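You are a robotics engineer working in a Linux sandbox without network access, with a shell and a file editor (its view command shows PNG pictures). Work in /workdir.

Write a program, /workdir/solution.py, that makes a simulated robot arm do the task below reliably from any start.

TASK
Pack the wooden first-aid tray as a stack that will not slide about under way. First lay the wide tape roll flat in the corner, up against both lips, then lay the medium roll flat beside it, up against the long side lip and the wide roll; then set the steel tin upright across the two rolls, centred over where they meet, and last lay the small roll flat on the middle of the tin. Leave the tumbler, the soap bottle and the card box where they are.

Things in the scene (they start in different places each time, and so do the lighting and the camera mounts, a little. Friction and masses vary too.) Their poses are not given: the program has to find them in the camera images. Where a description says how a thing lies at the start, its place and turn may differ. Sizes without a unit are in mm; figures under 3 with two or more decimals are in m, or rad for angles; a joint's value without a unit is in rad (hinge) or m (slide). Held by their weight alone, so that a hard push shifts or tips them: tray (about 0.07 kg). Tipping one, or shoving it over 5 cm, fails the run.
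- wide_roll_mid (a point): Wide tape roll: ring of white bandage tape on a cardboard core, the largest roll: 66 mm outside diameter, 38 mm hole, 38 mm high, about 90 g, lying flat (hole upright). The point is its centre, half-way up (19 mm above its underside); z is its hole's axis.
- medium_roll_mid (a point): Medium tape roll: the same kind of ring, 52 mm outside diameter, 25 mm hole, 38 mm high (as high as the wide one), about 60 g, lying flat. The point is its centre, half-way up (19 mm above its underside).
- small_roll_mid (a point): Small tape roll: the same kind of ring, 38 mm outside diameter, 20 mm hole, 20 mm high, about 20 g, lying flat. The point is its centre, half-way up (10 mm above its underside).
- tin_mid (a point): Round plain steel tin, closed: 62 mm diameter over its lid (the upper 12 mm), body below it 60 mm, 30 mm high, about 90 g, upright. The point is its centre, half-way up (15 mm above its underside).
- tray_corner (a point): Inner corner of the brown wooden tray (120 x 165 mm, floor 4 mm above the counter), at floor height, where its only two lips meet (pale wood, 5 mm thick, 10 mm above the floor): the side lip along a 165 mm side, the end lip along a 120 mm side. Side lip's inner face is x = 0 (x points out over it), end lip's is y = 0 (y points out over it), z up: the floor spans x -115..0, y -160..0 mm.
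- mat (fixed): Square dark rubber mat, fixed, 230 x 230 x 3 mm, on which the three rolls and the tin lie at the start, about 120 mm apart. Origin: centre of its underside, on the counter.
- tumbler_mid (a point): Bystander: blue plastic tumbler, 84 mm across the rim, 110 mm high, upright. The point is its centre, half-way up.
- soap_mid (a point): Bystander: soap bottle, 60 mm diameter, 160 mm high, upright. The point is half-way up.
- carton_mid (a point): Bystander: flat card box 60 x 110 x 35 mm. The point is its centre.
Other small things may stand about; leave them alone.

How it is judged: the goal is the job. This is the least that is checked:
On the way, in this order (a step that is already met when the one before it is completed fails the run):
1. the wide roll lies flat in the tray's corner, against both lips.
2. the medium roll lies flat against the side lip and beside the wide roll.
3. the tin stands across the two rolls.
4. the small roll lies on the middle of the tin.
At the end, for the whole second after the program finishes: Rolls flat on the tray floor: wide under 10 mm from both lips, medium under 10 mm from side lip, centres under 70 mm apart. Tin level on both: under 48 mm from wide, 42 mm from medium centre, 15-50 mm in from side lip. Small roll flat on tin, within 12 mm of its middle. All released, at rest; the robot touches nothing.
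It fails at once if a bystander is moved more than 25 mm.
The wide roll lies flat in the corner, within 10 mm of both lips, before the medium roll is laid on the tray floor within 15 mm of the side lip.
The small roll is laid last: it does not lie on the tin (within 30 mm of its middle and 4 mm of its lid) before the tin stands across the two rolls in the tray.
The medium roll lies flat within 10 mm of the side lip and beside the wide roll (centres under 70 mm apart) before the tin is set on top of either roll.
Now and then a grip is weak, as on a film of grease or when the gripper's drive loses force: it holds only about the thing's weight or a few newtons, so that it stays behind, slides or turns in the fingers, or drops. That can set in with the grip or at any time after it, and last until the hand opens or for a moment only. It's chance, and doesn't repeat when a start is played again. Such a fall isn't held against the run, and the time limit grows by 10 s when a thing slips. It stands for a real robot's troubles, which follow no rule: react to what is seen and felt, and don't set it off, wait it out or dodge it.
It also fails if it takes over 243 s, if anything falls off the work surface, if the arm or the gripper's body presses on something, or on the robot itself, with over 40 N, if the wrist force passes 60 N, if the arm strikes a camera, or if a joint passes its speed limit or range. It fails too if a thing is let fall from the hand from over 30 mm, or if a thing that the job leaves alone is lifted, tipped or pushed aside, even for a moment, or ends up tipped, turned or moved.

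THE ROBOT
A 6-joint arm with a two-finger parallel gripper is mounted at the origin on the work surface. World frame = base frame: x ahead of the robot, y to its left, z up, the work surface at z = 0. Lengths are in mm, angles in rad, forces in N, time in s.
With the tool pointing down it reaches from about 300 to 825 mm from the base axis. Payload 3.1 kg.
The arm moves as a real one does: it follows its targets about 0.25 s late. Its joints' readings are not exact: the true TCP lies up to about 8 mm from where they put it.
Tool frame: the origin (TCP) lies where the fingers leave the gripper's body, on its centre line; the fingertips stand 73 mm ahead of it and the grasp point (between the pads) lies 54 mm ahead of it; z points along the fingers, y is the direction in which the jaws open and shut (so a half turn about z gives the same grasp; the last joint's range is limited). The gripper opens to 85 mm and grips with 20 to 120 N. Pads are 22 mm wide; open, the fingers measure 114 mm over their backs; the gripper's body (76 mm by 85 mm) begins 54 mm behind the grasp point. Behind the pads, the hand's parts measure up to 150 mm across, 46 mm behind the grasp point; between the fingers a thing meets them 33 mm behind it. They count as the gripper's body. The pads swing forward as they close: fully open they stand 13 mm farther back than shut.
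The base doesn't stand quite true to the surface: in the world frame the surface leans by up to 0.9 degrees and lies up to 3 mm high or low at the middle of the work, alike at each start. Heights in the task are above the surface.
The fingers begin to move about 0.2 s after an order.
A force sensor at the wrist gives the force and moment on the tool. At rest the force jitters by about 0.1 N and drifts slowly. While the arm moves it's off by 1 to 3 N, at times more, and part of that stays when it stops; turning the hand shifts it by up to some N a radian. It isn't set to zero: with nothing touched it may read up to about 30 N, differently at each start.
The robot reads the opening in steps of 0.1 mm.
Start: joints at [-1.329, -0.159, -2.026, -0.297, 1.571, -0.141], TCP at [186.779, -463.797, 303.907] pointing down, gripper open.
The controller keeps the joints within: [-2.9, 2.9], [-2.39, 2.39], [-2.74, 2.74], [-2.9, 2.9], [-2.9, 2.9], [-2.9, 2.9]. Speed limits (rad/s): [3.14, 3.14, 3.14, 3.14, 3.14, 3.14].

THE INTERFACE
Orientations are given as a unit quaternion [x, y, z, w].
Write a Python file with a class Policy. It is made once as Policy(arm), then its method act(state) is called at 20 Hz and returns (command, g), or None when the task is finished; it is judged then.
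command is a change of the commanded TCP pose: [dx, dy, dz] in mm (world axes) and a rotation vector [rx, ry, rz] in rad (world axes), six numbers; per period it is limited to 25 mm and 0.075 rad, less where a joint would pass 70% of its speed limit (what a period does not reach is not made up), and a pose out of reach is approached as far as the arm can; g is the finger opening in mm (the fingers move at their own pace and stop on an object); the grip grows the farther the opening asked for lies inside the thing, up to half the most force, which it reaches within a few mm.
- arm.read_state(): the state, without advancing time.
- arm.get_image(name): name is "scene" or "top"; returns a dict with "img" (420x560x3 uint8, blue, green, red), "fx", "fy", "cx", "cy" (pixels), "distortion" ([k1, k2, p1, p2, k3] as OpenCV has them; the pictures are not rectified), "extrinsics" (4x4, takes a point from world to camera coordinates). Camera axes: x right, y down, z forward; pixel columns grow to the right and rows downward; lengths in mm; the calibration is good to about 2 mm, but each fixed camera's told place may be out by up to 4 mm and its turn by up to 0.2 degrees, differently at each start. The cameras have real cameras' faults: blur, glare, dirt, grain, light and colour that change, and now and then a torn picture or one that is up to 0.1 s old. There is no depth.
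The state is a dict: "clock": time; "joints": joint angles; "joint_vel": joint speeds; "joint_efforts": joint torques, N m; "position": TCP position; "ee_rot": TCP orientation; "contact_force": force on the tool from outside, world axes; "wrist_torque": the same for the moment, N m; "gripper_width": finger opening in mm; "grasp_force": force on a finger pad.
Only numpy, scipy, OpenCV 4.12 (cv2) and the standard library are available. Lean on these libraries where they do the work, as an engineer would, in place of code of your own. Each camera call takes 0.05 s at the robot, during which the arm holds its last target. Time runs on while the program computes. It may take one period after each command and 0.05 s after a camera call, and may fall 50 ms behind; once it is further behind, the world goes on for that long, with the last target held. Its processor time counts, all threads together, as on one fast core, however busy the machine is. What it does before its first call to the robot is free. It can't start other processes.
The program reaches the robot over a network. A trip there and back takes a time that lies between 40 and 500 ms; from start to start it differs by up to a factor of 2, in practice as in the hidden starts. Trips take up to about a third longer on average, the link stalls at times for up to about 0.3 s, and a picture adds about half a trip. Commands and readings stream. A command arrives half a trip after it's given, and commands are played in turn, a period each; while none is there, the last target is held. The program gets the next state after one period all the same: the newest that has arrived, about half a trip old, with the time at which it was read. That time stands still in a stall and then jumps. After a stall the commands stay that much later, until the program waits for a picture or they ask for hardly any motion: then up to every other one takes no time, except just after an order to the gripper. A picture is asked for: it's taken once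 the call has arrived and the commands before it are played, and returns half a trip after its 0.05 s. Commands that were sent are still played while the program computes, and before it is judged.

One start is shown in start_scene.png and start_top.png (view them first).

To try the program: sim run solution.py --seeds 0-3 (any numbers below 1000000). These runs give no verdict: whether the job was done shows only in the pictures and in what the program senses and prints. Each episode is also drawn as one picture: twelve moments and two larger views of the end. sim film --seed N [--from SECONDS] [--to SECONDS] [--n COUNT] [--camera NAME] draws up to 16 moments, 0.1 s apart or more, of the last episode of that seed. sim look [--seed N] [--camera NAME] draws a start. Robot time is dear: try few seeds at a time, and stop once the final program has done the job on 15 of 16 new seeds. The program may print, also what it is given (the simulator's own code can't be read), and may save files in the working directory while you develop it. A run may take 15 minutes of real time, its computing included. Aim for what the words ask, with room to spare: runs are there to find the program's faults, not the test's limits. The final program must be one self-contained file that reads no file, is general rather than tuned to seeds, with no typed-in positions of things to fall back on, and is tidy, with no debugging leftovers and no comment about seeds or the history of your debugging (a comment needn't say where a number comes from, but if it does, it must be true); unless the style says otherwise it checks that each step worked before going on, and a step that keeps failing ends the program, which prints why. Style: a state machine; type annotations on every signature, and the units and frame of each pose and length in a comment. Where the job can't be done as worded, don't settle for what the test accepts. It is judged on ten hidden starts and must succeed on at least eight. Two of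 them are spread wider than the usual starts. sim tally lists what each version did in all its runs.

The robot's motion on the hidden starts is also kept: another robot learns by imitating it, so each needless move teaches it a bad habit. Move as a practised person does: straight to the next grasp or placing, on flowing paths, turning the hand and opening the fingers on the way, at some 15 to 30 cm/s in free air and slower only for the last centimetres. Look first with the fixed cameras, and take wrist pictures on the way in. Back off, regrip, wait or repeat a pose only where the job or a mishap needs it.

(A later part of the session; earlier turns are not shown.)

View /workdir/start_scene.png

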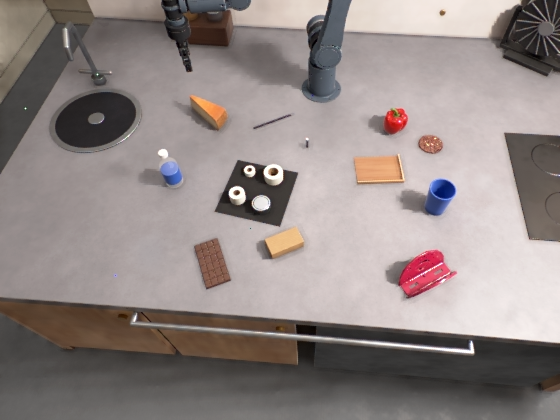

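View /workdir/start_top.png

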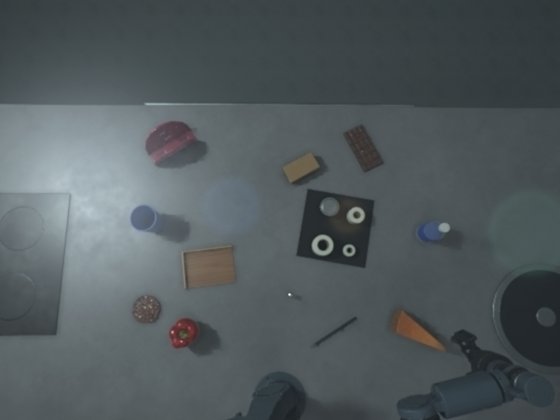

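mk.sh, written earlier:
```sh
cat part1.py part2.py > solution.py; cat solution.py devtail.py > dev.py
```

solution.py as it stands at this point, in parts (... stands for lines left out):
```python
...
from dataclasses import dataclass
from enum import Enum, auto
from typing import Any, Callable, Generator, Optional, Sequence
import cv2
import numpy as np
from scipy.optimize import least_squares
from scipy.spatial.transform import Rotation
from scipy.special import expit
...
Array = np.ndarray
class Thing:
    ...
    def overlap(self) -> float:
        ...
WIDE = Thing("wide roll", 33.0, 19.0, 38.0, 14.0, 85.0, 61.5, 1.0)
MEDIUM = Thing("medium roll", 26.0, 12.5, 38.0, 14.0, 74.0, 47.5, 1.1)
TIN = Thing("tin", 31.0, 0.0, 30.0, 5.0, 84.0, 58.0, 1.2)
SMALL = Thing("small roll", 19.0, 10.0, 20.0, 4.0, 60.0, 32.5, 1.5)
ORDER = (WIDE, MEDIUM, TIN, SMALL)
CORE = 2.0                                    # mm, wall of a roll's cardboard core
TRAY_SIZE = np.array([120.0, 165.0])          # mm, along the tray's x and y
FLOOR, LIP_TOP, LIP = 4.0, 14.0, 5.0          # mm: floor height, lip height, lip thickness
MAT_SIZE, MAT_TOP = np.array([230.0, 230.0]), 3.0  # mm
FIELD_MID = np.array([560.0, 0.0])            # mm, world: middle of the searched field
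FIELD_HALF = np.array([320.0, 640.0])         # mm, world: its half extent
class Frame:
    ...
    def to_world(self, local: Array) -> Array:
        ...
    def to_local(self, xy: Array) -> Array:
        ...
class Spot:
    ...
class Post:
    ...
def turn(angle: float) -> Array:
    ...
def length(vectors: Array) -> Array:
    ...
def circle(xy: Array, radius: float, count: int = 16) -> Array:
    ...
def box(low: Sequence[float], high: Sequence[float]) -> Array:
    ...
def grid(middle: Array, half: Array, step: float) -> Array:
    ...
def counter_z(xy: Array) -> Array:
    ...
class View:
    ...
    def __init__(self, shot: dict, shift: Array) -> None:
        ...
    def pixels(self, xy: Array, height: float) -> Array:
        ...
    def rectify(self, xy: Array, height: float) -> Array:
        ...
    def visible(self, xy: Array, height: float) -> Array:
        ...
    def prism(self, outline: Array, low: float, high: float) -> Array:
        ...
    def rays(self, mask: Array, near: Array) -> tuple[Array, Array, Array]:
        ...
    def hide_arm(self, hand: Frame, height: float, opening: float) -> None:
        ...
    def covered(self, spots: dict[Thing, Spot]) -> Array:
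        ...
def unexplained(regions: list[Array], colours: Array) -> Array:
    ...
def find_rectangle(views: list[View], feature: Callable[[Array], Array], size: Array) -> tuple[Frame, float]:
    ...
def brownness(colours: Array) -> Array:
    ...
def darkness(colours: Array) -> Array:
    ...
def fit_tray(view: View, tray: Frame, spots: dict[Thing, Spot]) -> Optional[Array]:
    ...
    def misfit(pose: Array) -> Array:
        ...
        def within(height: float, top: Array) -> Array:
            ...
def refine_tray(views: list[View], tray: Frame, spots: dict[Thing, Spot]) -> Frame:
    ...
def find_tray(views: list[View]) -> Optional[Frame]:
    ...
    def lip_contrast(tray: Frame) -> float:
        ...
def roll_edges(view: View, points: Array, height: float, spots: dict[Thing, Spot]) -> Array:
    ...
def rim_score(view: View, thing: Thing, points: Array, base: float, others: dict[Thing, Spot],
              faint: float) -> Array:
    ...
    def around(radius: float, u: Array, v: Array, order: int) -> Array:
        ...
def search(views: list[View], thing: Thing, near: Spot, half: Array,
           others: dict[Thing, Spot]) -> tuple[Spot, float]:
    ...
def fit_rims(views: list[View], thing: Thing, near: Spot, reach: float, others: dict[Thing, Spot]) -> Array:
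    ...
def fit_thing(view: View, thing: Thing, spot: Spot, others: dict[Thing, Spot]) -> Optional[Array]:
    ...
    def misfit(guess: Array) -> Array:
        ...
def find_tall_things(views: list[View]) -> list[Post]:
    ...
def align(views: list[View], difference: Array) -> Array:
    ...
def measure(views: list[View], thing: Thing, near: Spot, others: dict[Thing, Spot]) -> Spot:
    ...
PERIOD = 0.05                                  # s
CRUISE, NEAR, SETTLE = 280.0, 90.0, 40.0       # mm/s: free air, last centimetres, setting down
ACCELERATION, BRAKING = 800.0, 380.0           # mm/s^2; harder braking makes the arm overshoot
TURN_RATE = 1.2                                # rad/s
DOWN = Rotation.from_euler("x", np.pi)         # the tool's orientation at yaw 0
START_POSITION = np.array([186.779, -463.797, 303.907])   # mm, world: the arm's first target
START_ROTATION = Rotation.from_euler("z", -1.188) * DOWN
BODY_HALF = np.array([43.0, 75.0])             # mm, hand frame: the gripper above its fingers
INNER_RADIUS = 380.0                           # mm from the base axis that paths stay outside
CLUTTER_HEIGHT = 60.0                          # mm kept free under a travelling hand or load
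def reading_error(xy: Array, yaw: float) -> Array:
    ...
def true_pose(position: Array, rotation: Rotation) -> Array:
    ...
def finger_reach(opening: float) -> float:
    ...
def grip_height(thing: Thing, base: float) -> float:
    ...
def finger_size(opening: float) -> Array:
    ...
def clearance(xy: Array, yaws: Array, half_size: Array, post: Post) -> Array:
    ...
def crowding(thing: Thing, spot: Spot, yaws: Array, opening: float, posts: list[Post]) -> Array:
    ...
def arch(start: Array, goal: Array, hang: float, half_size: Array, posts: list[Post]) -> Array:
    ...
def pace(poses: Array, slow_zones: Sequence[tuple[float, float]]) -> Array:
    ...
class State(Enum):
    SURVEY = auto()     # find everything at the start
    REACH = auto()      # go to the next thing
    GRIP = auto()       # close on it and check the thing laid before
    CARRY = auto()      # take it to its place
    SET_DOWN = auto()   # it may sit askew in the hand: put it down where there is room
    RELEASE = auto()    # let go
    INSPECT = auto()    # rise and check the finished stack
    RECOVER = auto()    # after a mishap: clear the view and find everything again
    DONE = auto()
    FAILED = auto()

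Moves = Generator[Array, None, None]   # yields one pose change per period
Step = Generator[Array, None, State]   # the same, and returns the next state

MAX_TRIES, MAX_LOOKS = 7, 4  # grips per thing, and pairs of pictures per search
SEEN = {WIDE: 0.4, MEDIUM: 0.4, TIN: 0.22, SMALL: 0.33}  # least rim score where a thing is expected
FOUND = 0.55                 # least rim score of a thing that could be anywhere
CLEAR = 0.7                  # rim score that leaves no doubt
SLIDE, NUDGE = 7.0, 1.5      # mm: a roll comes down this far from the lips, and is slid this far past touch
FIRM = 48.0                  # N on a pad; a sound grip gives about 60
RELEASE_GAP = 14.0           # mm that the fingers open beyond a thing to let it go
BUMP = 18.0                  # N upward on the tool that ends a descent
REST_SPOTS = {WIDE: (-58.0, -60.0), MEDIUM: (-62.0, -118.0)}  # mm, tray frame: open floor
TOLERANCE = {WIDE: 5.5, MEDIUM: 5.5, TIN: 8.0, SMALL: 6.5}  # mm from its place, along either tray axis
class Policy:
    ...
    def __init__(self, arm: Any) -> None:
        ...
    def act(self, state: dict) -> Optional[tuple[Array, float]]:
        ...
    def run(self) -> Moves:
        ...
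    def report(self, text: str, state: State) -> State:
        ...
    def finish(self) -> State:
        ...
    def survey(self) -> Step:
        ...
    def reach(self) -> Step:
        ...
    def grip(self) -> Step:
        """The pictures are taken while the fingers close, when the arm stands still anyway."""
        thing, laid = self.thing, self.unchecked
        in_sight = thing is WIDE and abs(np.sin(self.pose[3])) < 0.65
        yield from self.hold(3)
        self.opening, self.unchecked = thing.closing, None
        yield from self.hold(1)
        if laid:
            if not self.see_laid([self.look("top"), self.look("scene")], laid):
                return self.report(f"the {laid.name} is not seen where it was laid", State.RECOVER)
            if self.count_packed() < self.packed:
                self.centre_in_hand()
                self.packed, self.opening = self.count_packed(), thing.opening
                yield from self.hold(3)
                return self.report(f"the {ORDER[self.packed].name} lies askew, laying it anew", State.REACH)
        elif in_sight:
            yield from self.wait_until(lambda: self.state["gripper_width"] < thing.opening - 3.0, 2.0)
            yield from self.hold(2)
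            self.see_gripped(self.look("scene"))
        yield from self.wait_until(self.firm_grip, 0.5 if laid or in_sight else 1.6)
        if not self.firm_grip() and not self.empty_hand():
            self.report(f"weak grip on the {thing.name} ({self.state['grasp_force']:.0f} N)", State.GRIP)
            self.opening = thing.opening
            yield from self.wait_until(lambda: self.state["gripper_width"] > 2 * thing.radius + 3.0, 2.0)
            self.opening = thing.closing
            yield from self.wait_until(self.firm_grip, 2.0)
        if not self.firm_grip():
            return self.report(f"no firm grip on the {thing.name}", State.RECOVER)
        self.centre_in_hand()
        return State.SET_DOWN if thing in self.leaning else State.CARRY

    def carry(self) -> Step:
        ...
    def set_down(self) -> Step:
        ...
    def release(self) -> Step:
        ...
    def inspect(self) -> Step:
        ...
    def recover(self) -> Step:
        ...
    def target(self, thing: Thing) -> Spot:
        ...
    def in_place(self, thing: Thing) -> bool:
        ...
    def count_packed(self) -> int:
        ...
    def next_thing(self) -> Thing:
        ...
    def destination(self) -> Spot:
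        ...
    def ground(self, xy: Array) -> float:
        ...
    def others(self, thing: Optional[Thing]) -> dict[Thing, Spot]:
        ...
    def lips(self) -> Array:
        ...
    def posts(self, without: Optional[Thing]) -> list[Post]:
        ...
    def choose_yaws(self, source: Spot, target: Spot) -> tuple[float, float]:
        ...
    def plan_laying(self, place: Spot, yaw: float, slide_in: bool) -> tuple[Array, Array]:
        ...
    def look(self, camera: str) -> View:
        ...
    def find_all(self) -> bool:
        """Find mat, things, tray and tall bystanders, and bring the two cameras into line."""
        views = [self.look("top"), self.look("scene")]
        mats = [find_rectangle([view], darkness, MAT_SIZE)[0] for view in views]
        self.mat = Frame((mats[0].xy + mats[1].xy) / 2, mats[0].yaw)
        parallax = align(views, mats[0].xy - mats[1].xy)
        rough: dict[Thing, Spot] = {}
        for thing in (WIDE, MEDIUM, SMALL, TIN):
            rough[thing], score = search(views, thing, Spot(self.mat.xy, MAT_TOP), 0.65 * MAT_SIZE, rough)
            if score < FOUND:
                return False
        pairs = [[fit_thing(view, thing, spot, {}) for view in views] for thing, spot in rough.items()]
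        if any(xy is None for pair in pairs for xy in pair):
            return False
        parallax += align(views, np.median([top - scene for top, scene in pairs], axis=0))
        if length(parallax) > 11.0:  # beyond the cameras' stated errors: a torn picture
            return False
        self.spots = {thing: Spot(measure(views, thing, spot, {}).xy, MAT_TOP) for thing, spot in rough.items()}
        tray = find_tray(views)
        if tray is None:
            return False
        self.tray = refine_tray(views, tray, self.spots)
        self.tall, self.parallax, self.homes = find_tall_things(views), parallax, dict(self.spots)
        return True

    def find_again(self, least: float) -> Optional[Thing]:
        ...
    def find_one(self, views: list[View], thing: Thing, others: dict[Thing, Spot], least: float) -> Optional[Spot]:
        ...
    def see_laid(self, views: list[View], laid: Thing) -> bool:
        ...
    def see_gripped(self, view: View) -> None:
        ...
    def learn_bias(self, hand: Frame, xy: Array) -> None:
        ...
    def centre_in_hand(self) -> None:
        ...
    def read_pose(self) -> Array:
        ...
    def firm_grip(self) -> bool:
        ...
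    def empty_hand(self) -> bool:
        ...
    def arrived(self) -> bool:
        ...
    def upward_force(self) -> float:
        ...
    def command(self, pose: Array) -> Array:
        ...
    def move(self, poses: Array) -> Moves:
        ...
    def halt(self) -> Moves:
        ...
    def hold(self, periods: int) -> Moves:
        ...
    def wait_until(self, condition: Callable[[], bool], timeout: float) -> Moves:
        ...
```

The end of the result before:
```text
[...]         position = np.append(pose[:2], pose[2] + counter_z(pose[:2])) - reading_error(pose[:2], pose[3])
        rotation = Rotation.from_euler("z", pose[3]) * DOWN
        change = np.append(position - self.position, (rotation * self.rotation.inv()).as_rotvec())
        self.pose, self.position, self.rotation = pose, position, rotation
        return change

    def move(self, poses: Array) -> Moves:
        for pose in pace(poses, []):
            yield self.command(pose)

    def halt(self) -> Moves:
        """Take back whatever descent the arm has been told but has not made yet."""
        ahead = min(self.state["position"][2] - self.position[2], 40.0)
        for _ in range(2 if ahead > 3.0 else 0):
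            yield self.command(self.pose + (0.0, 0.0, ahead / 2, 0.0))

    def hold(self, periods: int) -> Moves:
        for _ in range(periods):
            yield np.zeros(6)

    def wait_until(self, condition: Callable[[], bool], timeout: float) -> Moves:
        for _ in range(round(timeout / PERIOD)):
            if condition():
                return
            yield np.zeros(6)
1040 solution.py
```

```bash
cd /workdir; sed -i "/^ *print(thing.name/d; s/0.5 if laid or in_sight/0.7 if laid or in_sight/; s/CLEAR = 0.7                  # rim score that leaves no doubt/CLEAR = 0.7                  # rim score that needs no second look/; s/# beyond the cameras' stated errors: a torn picture/# more than the cameras can be out: a faulty picture/" part2.py; sh mk.sh; grep -n "print(" solution.py; python3 - <<'E'
import ast
t=ast.parse(open('/workdir/solution.py').read())
print([f.name for f in ast.walk(t) if isinstance(f,ast.FunctionDef) and (f.returns is None or any(a.annotation is None and a.arg!='self' for a in f.args.args))])
E
sim run solution.py --seeds 1000-1007 | grep -v printed | sed 's/peaks (.*)://'
```

```text
627:        print(f"{self.state['clock']:.1f} s, {state.name}: {text}")
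[]
seed 1000: ran (37.28 s, 0.5 s of it while the program computed)
   {'wrist_N': 8.52, 'joint_speed': 0.41}
    35.6 s, DONE: the tray is packed; mm from their places: wide roll 0.8, medium roll 1.5, tin 0.3, small roll 0.6
seed 1001: ran (38.21 s, 0.52 s of it while the program computed)
   {'wrist_N': 9.27, 'joint_speed': 0.37}
    36.7 s, DONE: the tray is packed; mm from their places: wide roll 1.3, medium roll 1.3, tin 0.7, small roll 2.1
seed 1002: ran (37.39 s, 0.57 s of it while the program computed)
   {'wrist_N': 15.21, 'joint_speed': 0.33}
    35.9 s, DONE: the tray is packed; mm from their places: wide roll 0.3, medium roll 4.0, tin 1.1, small roll 2.1
seed 1003: ran (34.08 s, 0.52 s of it while the program computed)
   {'wrist_N': 8.35, 'joint_speed': 0.28}
    32.5 s, DONE: the tray is packed; mm from their places: wide roll 0.9, medium roll 4.2, tin 0.5, small roll 1.5
seed 1004: ran (41.58 s, 0.55 s of it while the program computed)
   {'wrist_N': 8.1, 'joint_speed': 0.5}
    40.0 s, DONE: the tray is packed; mm from their places: wide roll 2.3, medium roll 1.2, tin 0.3, small roll 0.8
seed 1005: ran (39.24 s, 0.73 s of it while the program computed)
   {'wrist_N': 7.85, 'joint_speed': 0.51}
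    37.7 s, DONE: the tray is packed; mm from their places: wide roll 5.0, medium roll 1.7, tin 0.8, small roll 1.5
seed 1006: ran (40.0 s, 0.57 s of it while the program computed)
   {'wrist_N': 9.93, 'joint_speed': 0.4}
    38.4 s, DONE: the tray is packed; mm from their places: wide roll 3.4, medium roll 2.0, tin 0.5, small roll 1.7
seed 1007: ran (46.72 s, 0.75 s of it while the program computed)
   {'wrist_N': 13.34, 'joint_speed': 0.48}
    15.1 s, SET_DOWN: the grip on the medium roll has weakened
    30.1 s, GRIP: weak grip on the tin (3 N)
    45.0 s, DONE: the tray is packed; mm from their places: wide roll 1.2, medium roll 1.3, tin 0.3, small roll 2.5
seed 1000 drawn, picture: /workdir/pics/film_66_1000.png
seed 1001 drawn, picture: /workdir/pics/film_66_1001.png
seed 1002 drawn, picture: /workdir/pics/film_66_1002.png
seed 1003 drawn, picture: /workdir/pics/film_66_1003.png
seed 1004 drawn, picture: /workdir/pics/film_66_1004.png
seed 1005 drawn, picture: /workdir/pics/film_66_1005.png
seed 1006 drawn, picture: /workdir/pics/film_66_1006.png
seed 1007 drawn, picture: /workdir/pics/film_66_1007.png
8 run
```

```bash
cd /workdir; sim run solution.py --seeds 1008-1015 | egrep -v "printed|drawn" | sed 's/peaks (.*)://'; sim tally; python3 - <<'E'
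import cv2,glob,numpy as np
o=[]
for s in range(1000,1016):
    im=cv2.imread(glob.glob(f'pics/film_*_{s}.png')[-1])
    t=np.vstack([im[840:1030,130:470],im[830:1000,740:1080]]);t=cv2.resize(t,None,fx=1.4,fy=1.4,interpolation=2);cv2.putText(t,str(s),(3,18),0,.6,(0,255,255),2);o.append(t)
for j in(0,1):cv2.imwrite(f'm{j}.png',np.vstack([np.hstack(o[i:i+4]) for i in(8*j,8*j+4)]))
E
```

View /workdir/m0.png

View /workdir/m1.png

```text
seed 1008: ran (53.78 s, 0.82 s of it while the program computed)
   {'wrist_N': 8.59, 'joint_speed': 0.2}
    25.9 s, GRIP: weak grip on the tin (17 N)
    28.1 s, SET_DOWN: the grip on the tin has weakened
    44.6 s, GRIP: weak grip on the small roll (1 N)
    52.1 s, DONE: the tray is packed; mm from their places: wide roll 0.9, medium roll 1.3, tin 0.9, small roll 2.4
seed 1009: ran (42.74 s, 0.62 s of it while the program computed)
   {'wrist_N': 9.71, 'joint_speed': 0.37}
    41.1 s, DONE: the tray is packed; mm from their places: wide roll 1.7, medium roll 4.8, tin 1.0, small roll 1.9
seed 1010: ran (38.15 s, 0.54 s of it while the program computed)
   {'wrist_N': 9.21, 'joint_speed': 0.36}
    36.7 s, DONE: the tray is packed; mm from their places: wide roll 1.1, medium roll 1.9, tin 0.0, small roll 0.5
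seed 1011: ran (38.59 s, 0.61 s of it while the program computed)
   {'wrist_N': 15.0, 'joint_speed': 0.48}
    37.0 s, DONE: the tray is packed; mm from their places: wide roll 0.9, medium roll 1.5, tin 1.1, small roll 1.5
seed 1012: ran (39.76 s, 0.49 s of it while the program computed)
   {'wrist_N': 7.66, 'joint_speed': 0.49}
    23.4 s, GRIP: weak grip on the tin (19 N)
    38.2 s, DONE: the tray is packed; mm from their places: wide roll 0.7, medium roll 1.0, tin 0.3, small roll 1.9
seed 1013: ran (38.38 s, 0.49 s of it while the program computed)
   {'wrist_N': 8.94, 'joint_speed': 0.28}
    14.9 s, GRIP: weak grip on the medium roll (2 N)
    36.8 s, DONE: the tray is packed; mm from their places: wide roll 0.4, medium roll 0.3, tin 0.6, small roll 2.0
seed 1014: ran (37.82 s, 0.54 s of it while the program computed)
   {'wrist_N': 8.51, 'joint_speed': 0.24}
    22.4 s, GRIP: weak grip on the tin (33 N)
    36.3 s, DONE: the tray is packed; mm from their places: wide roll 0.7, medium roll 0.5, tin 0.5, small roll 1.7
seed 1015: ran (36.86 s, 0.47 s of it while the program computed)
   {'wrist_N': 8.99, 'joint_speed': 0.25}
    35.2 s, DONE: the tray is packed; mm from their places: wide roll 1.8, medium roll 3.7, tin 0.5, small roll 1.3
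8 run
versions 1-5: 16 runs
version 6, ramp.py: 1 runs, on seeds 1; peak wrist force 11 N, highest fall 0 mm, largest shift of a thing to be left alone 0 mm
version 7, dev.py: 4 runs, on seeds 0-3; peak wrist force 17 N, highest fall 0 mm, largest shift of a thing to be left alone 0 mm
version 8, cal.py: 3 runs, on seeds 1-3; peak wrist force 17 N, highest fall 0 mm, largest shift of a thing to be left alone 0 mm
version 9, dev.py: 4 runs, on seeds 1-4; peak wrist force 13 N, highest fall 0 mm, largest shift of a thing to be left alone 0 mm
version 10, dev.py: 8 runs, on seeds 5-10,146,156; peak wrist force 47 N, highest fall 19 mm, largest shift of a thing to be left alone 0 mm
version 11, dev.py: 8 runs, on seeds 7-14; peak wrist force 17 N, highest fall 10 mm, largest shift of a thing to be left alone 0 mm
version 12, dev.py: 8 runs, on seeds 15-22; peak wrist force 12 N, highest fall 0 mm, largest shift of a thing to be left alone 0 mm
version 13, inj.py: 2 runs, on seeds 0-1; peak wrist force 16 N, highest fall 3 mm, largest shift of a thing to be left alone 0 mm
version 14, inj.py: 1 runs, on seeds 4; peak wrist force 10 N, highest fall 2 mm, largest shift of a thing to be left alone 0 mm
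version 15, inj.py: 2 runs, on seeds 0-1; peak wrist force 9 N, highest fall 3 mm, largest shift of a thing to be left alone 0 mm
version 16, inj2.py: 1 runs, on seeds 2; peak wrist force 20 N, highest fall 0 mm, largest shift of a thing to be left alone 0 mm
version 17, solution.py as it stands: 16 runs, on seeds 1000-1015; peak wrist force 15 N, highest fall 0 mm, largest shift of a thing to be left alone 0 mm
```

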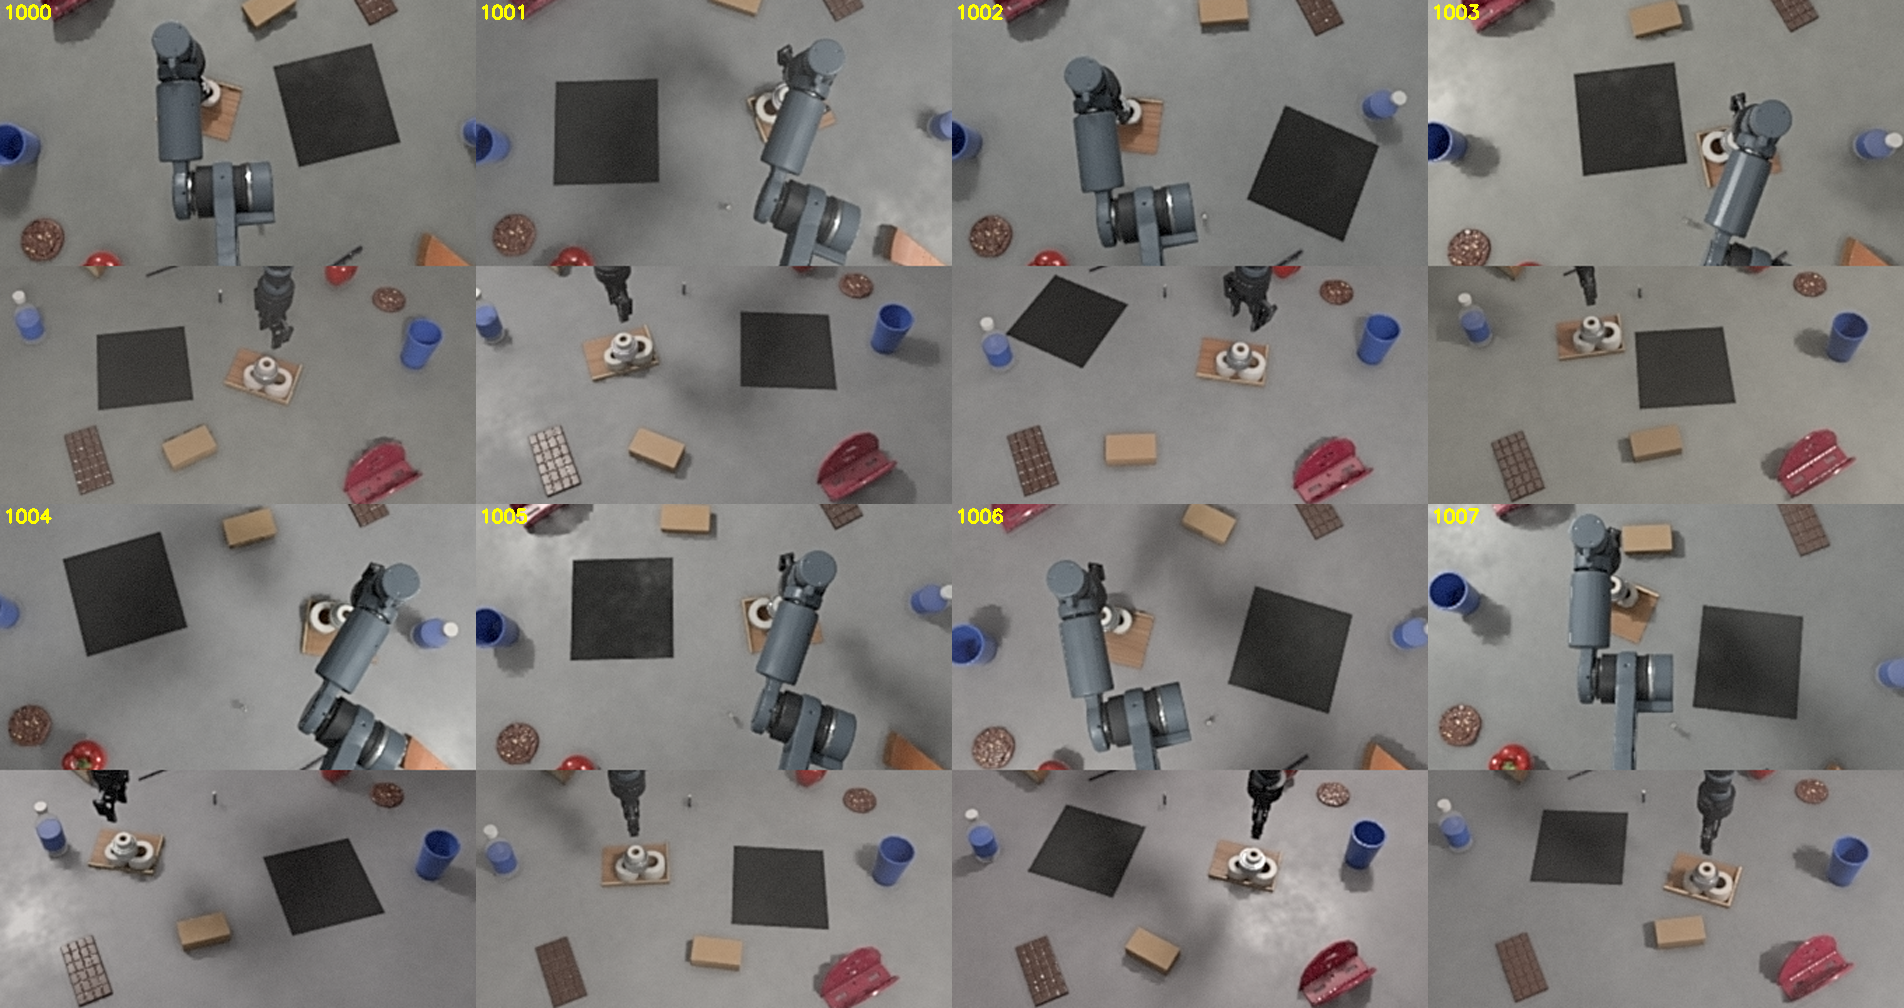

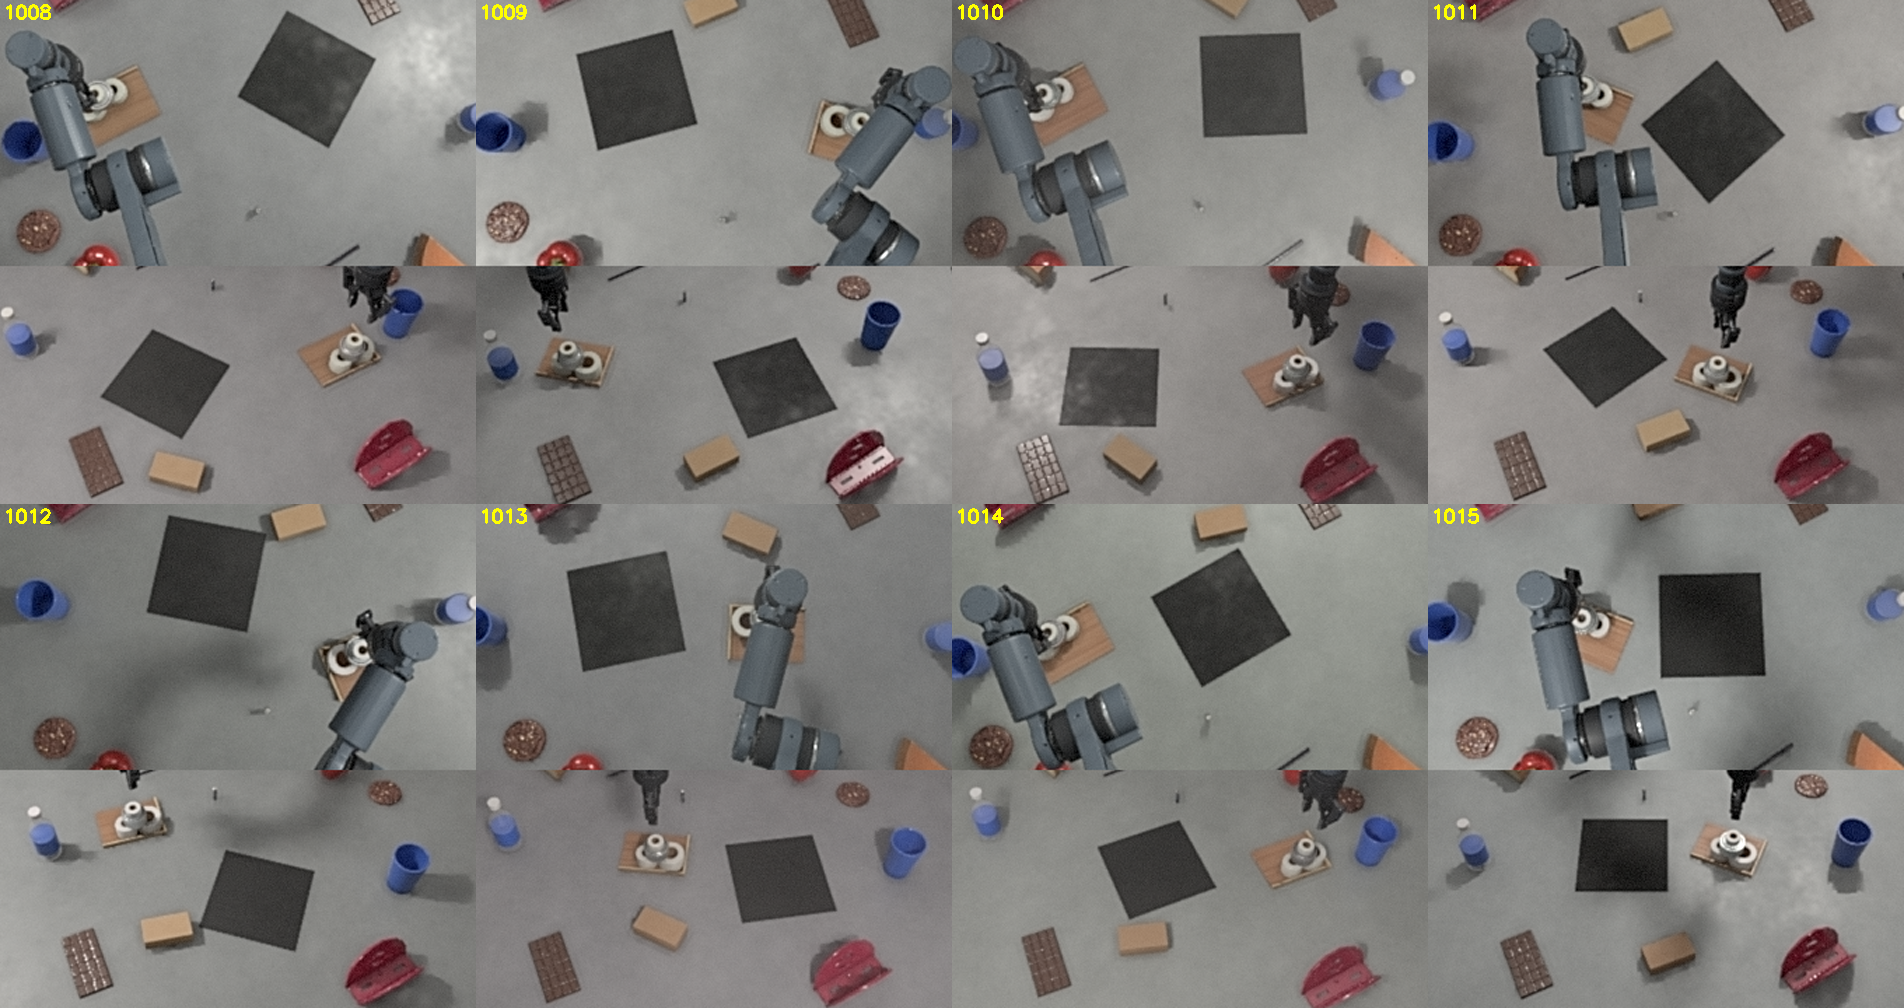

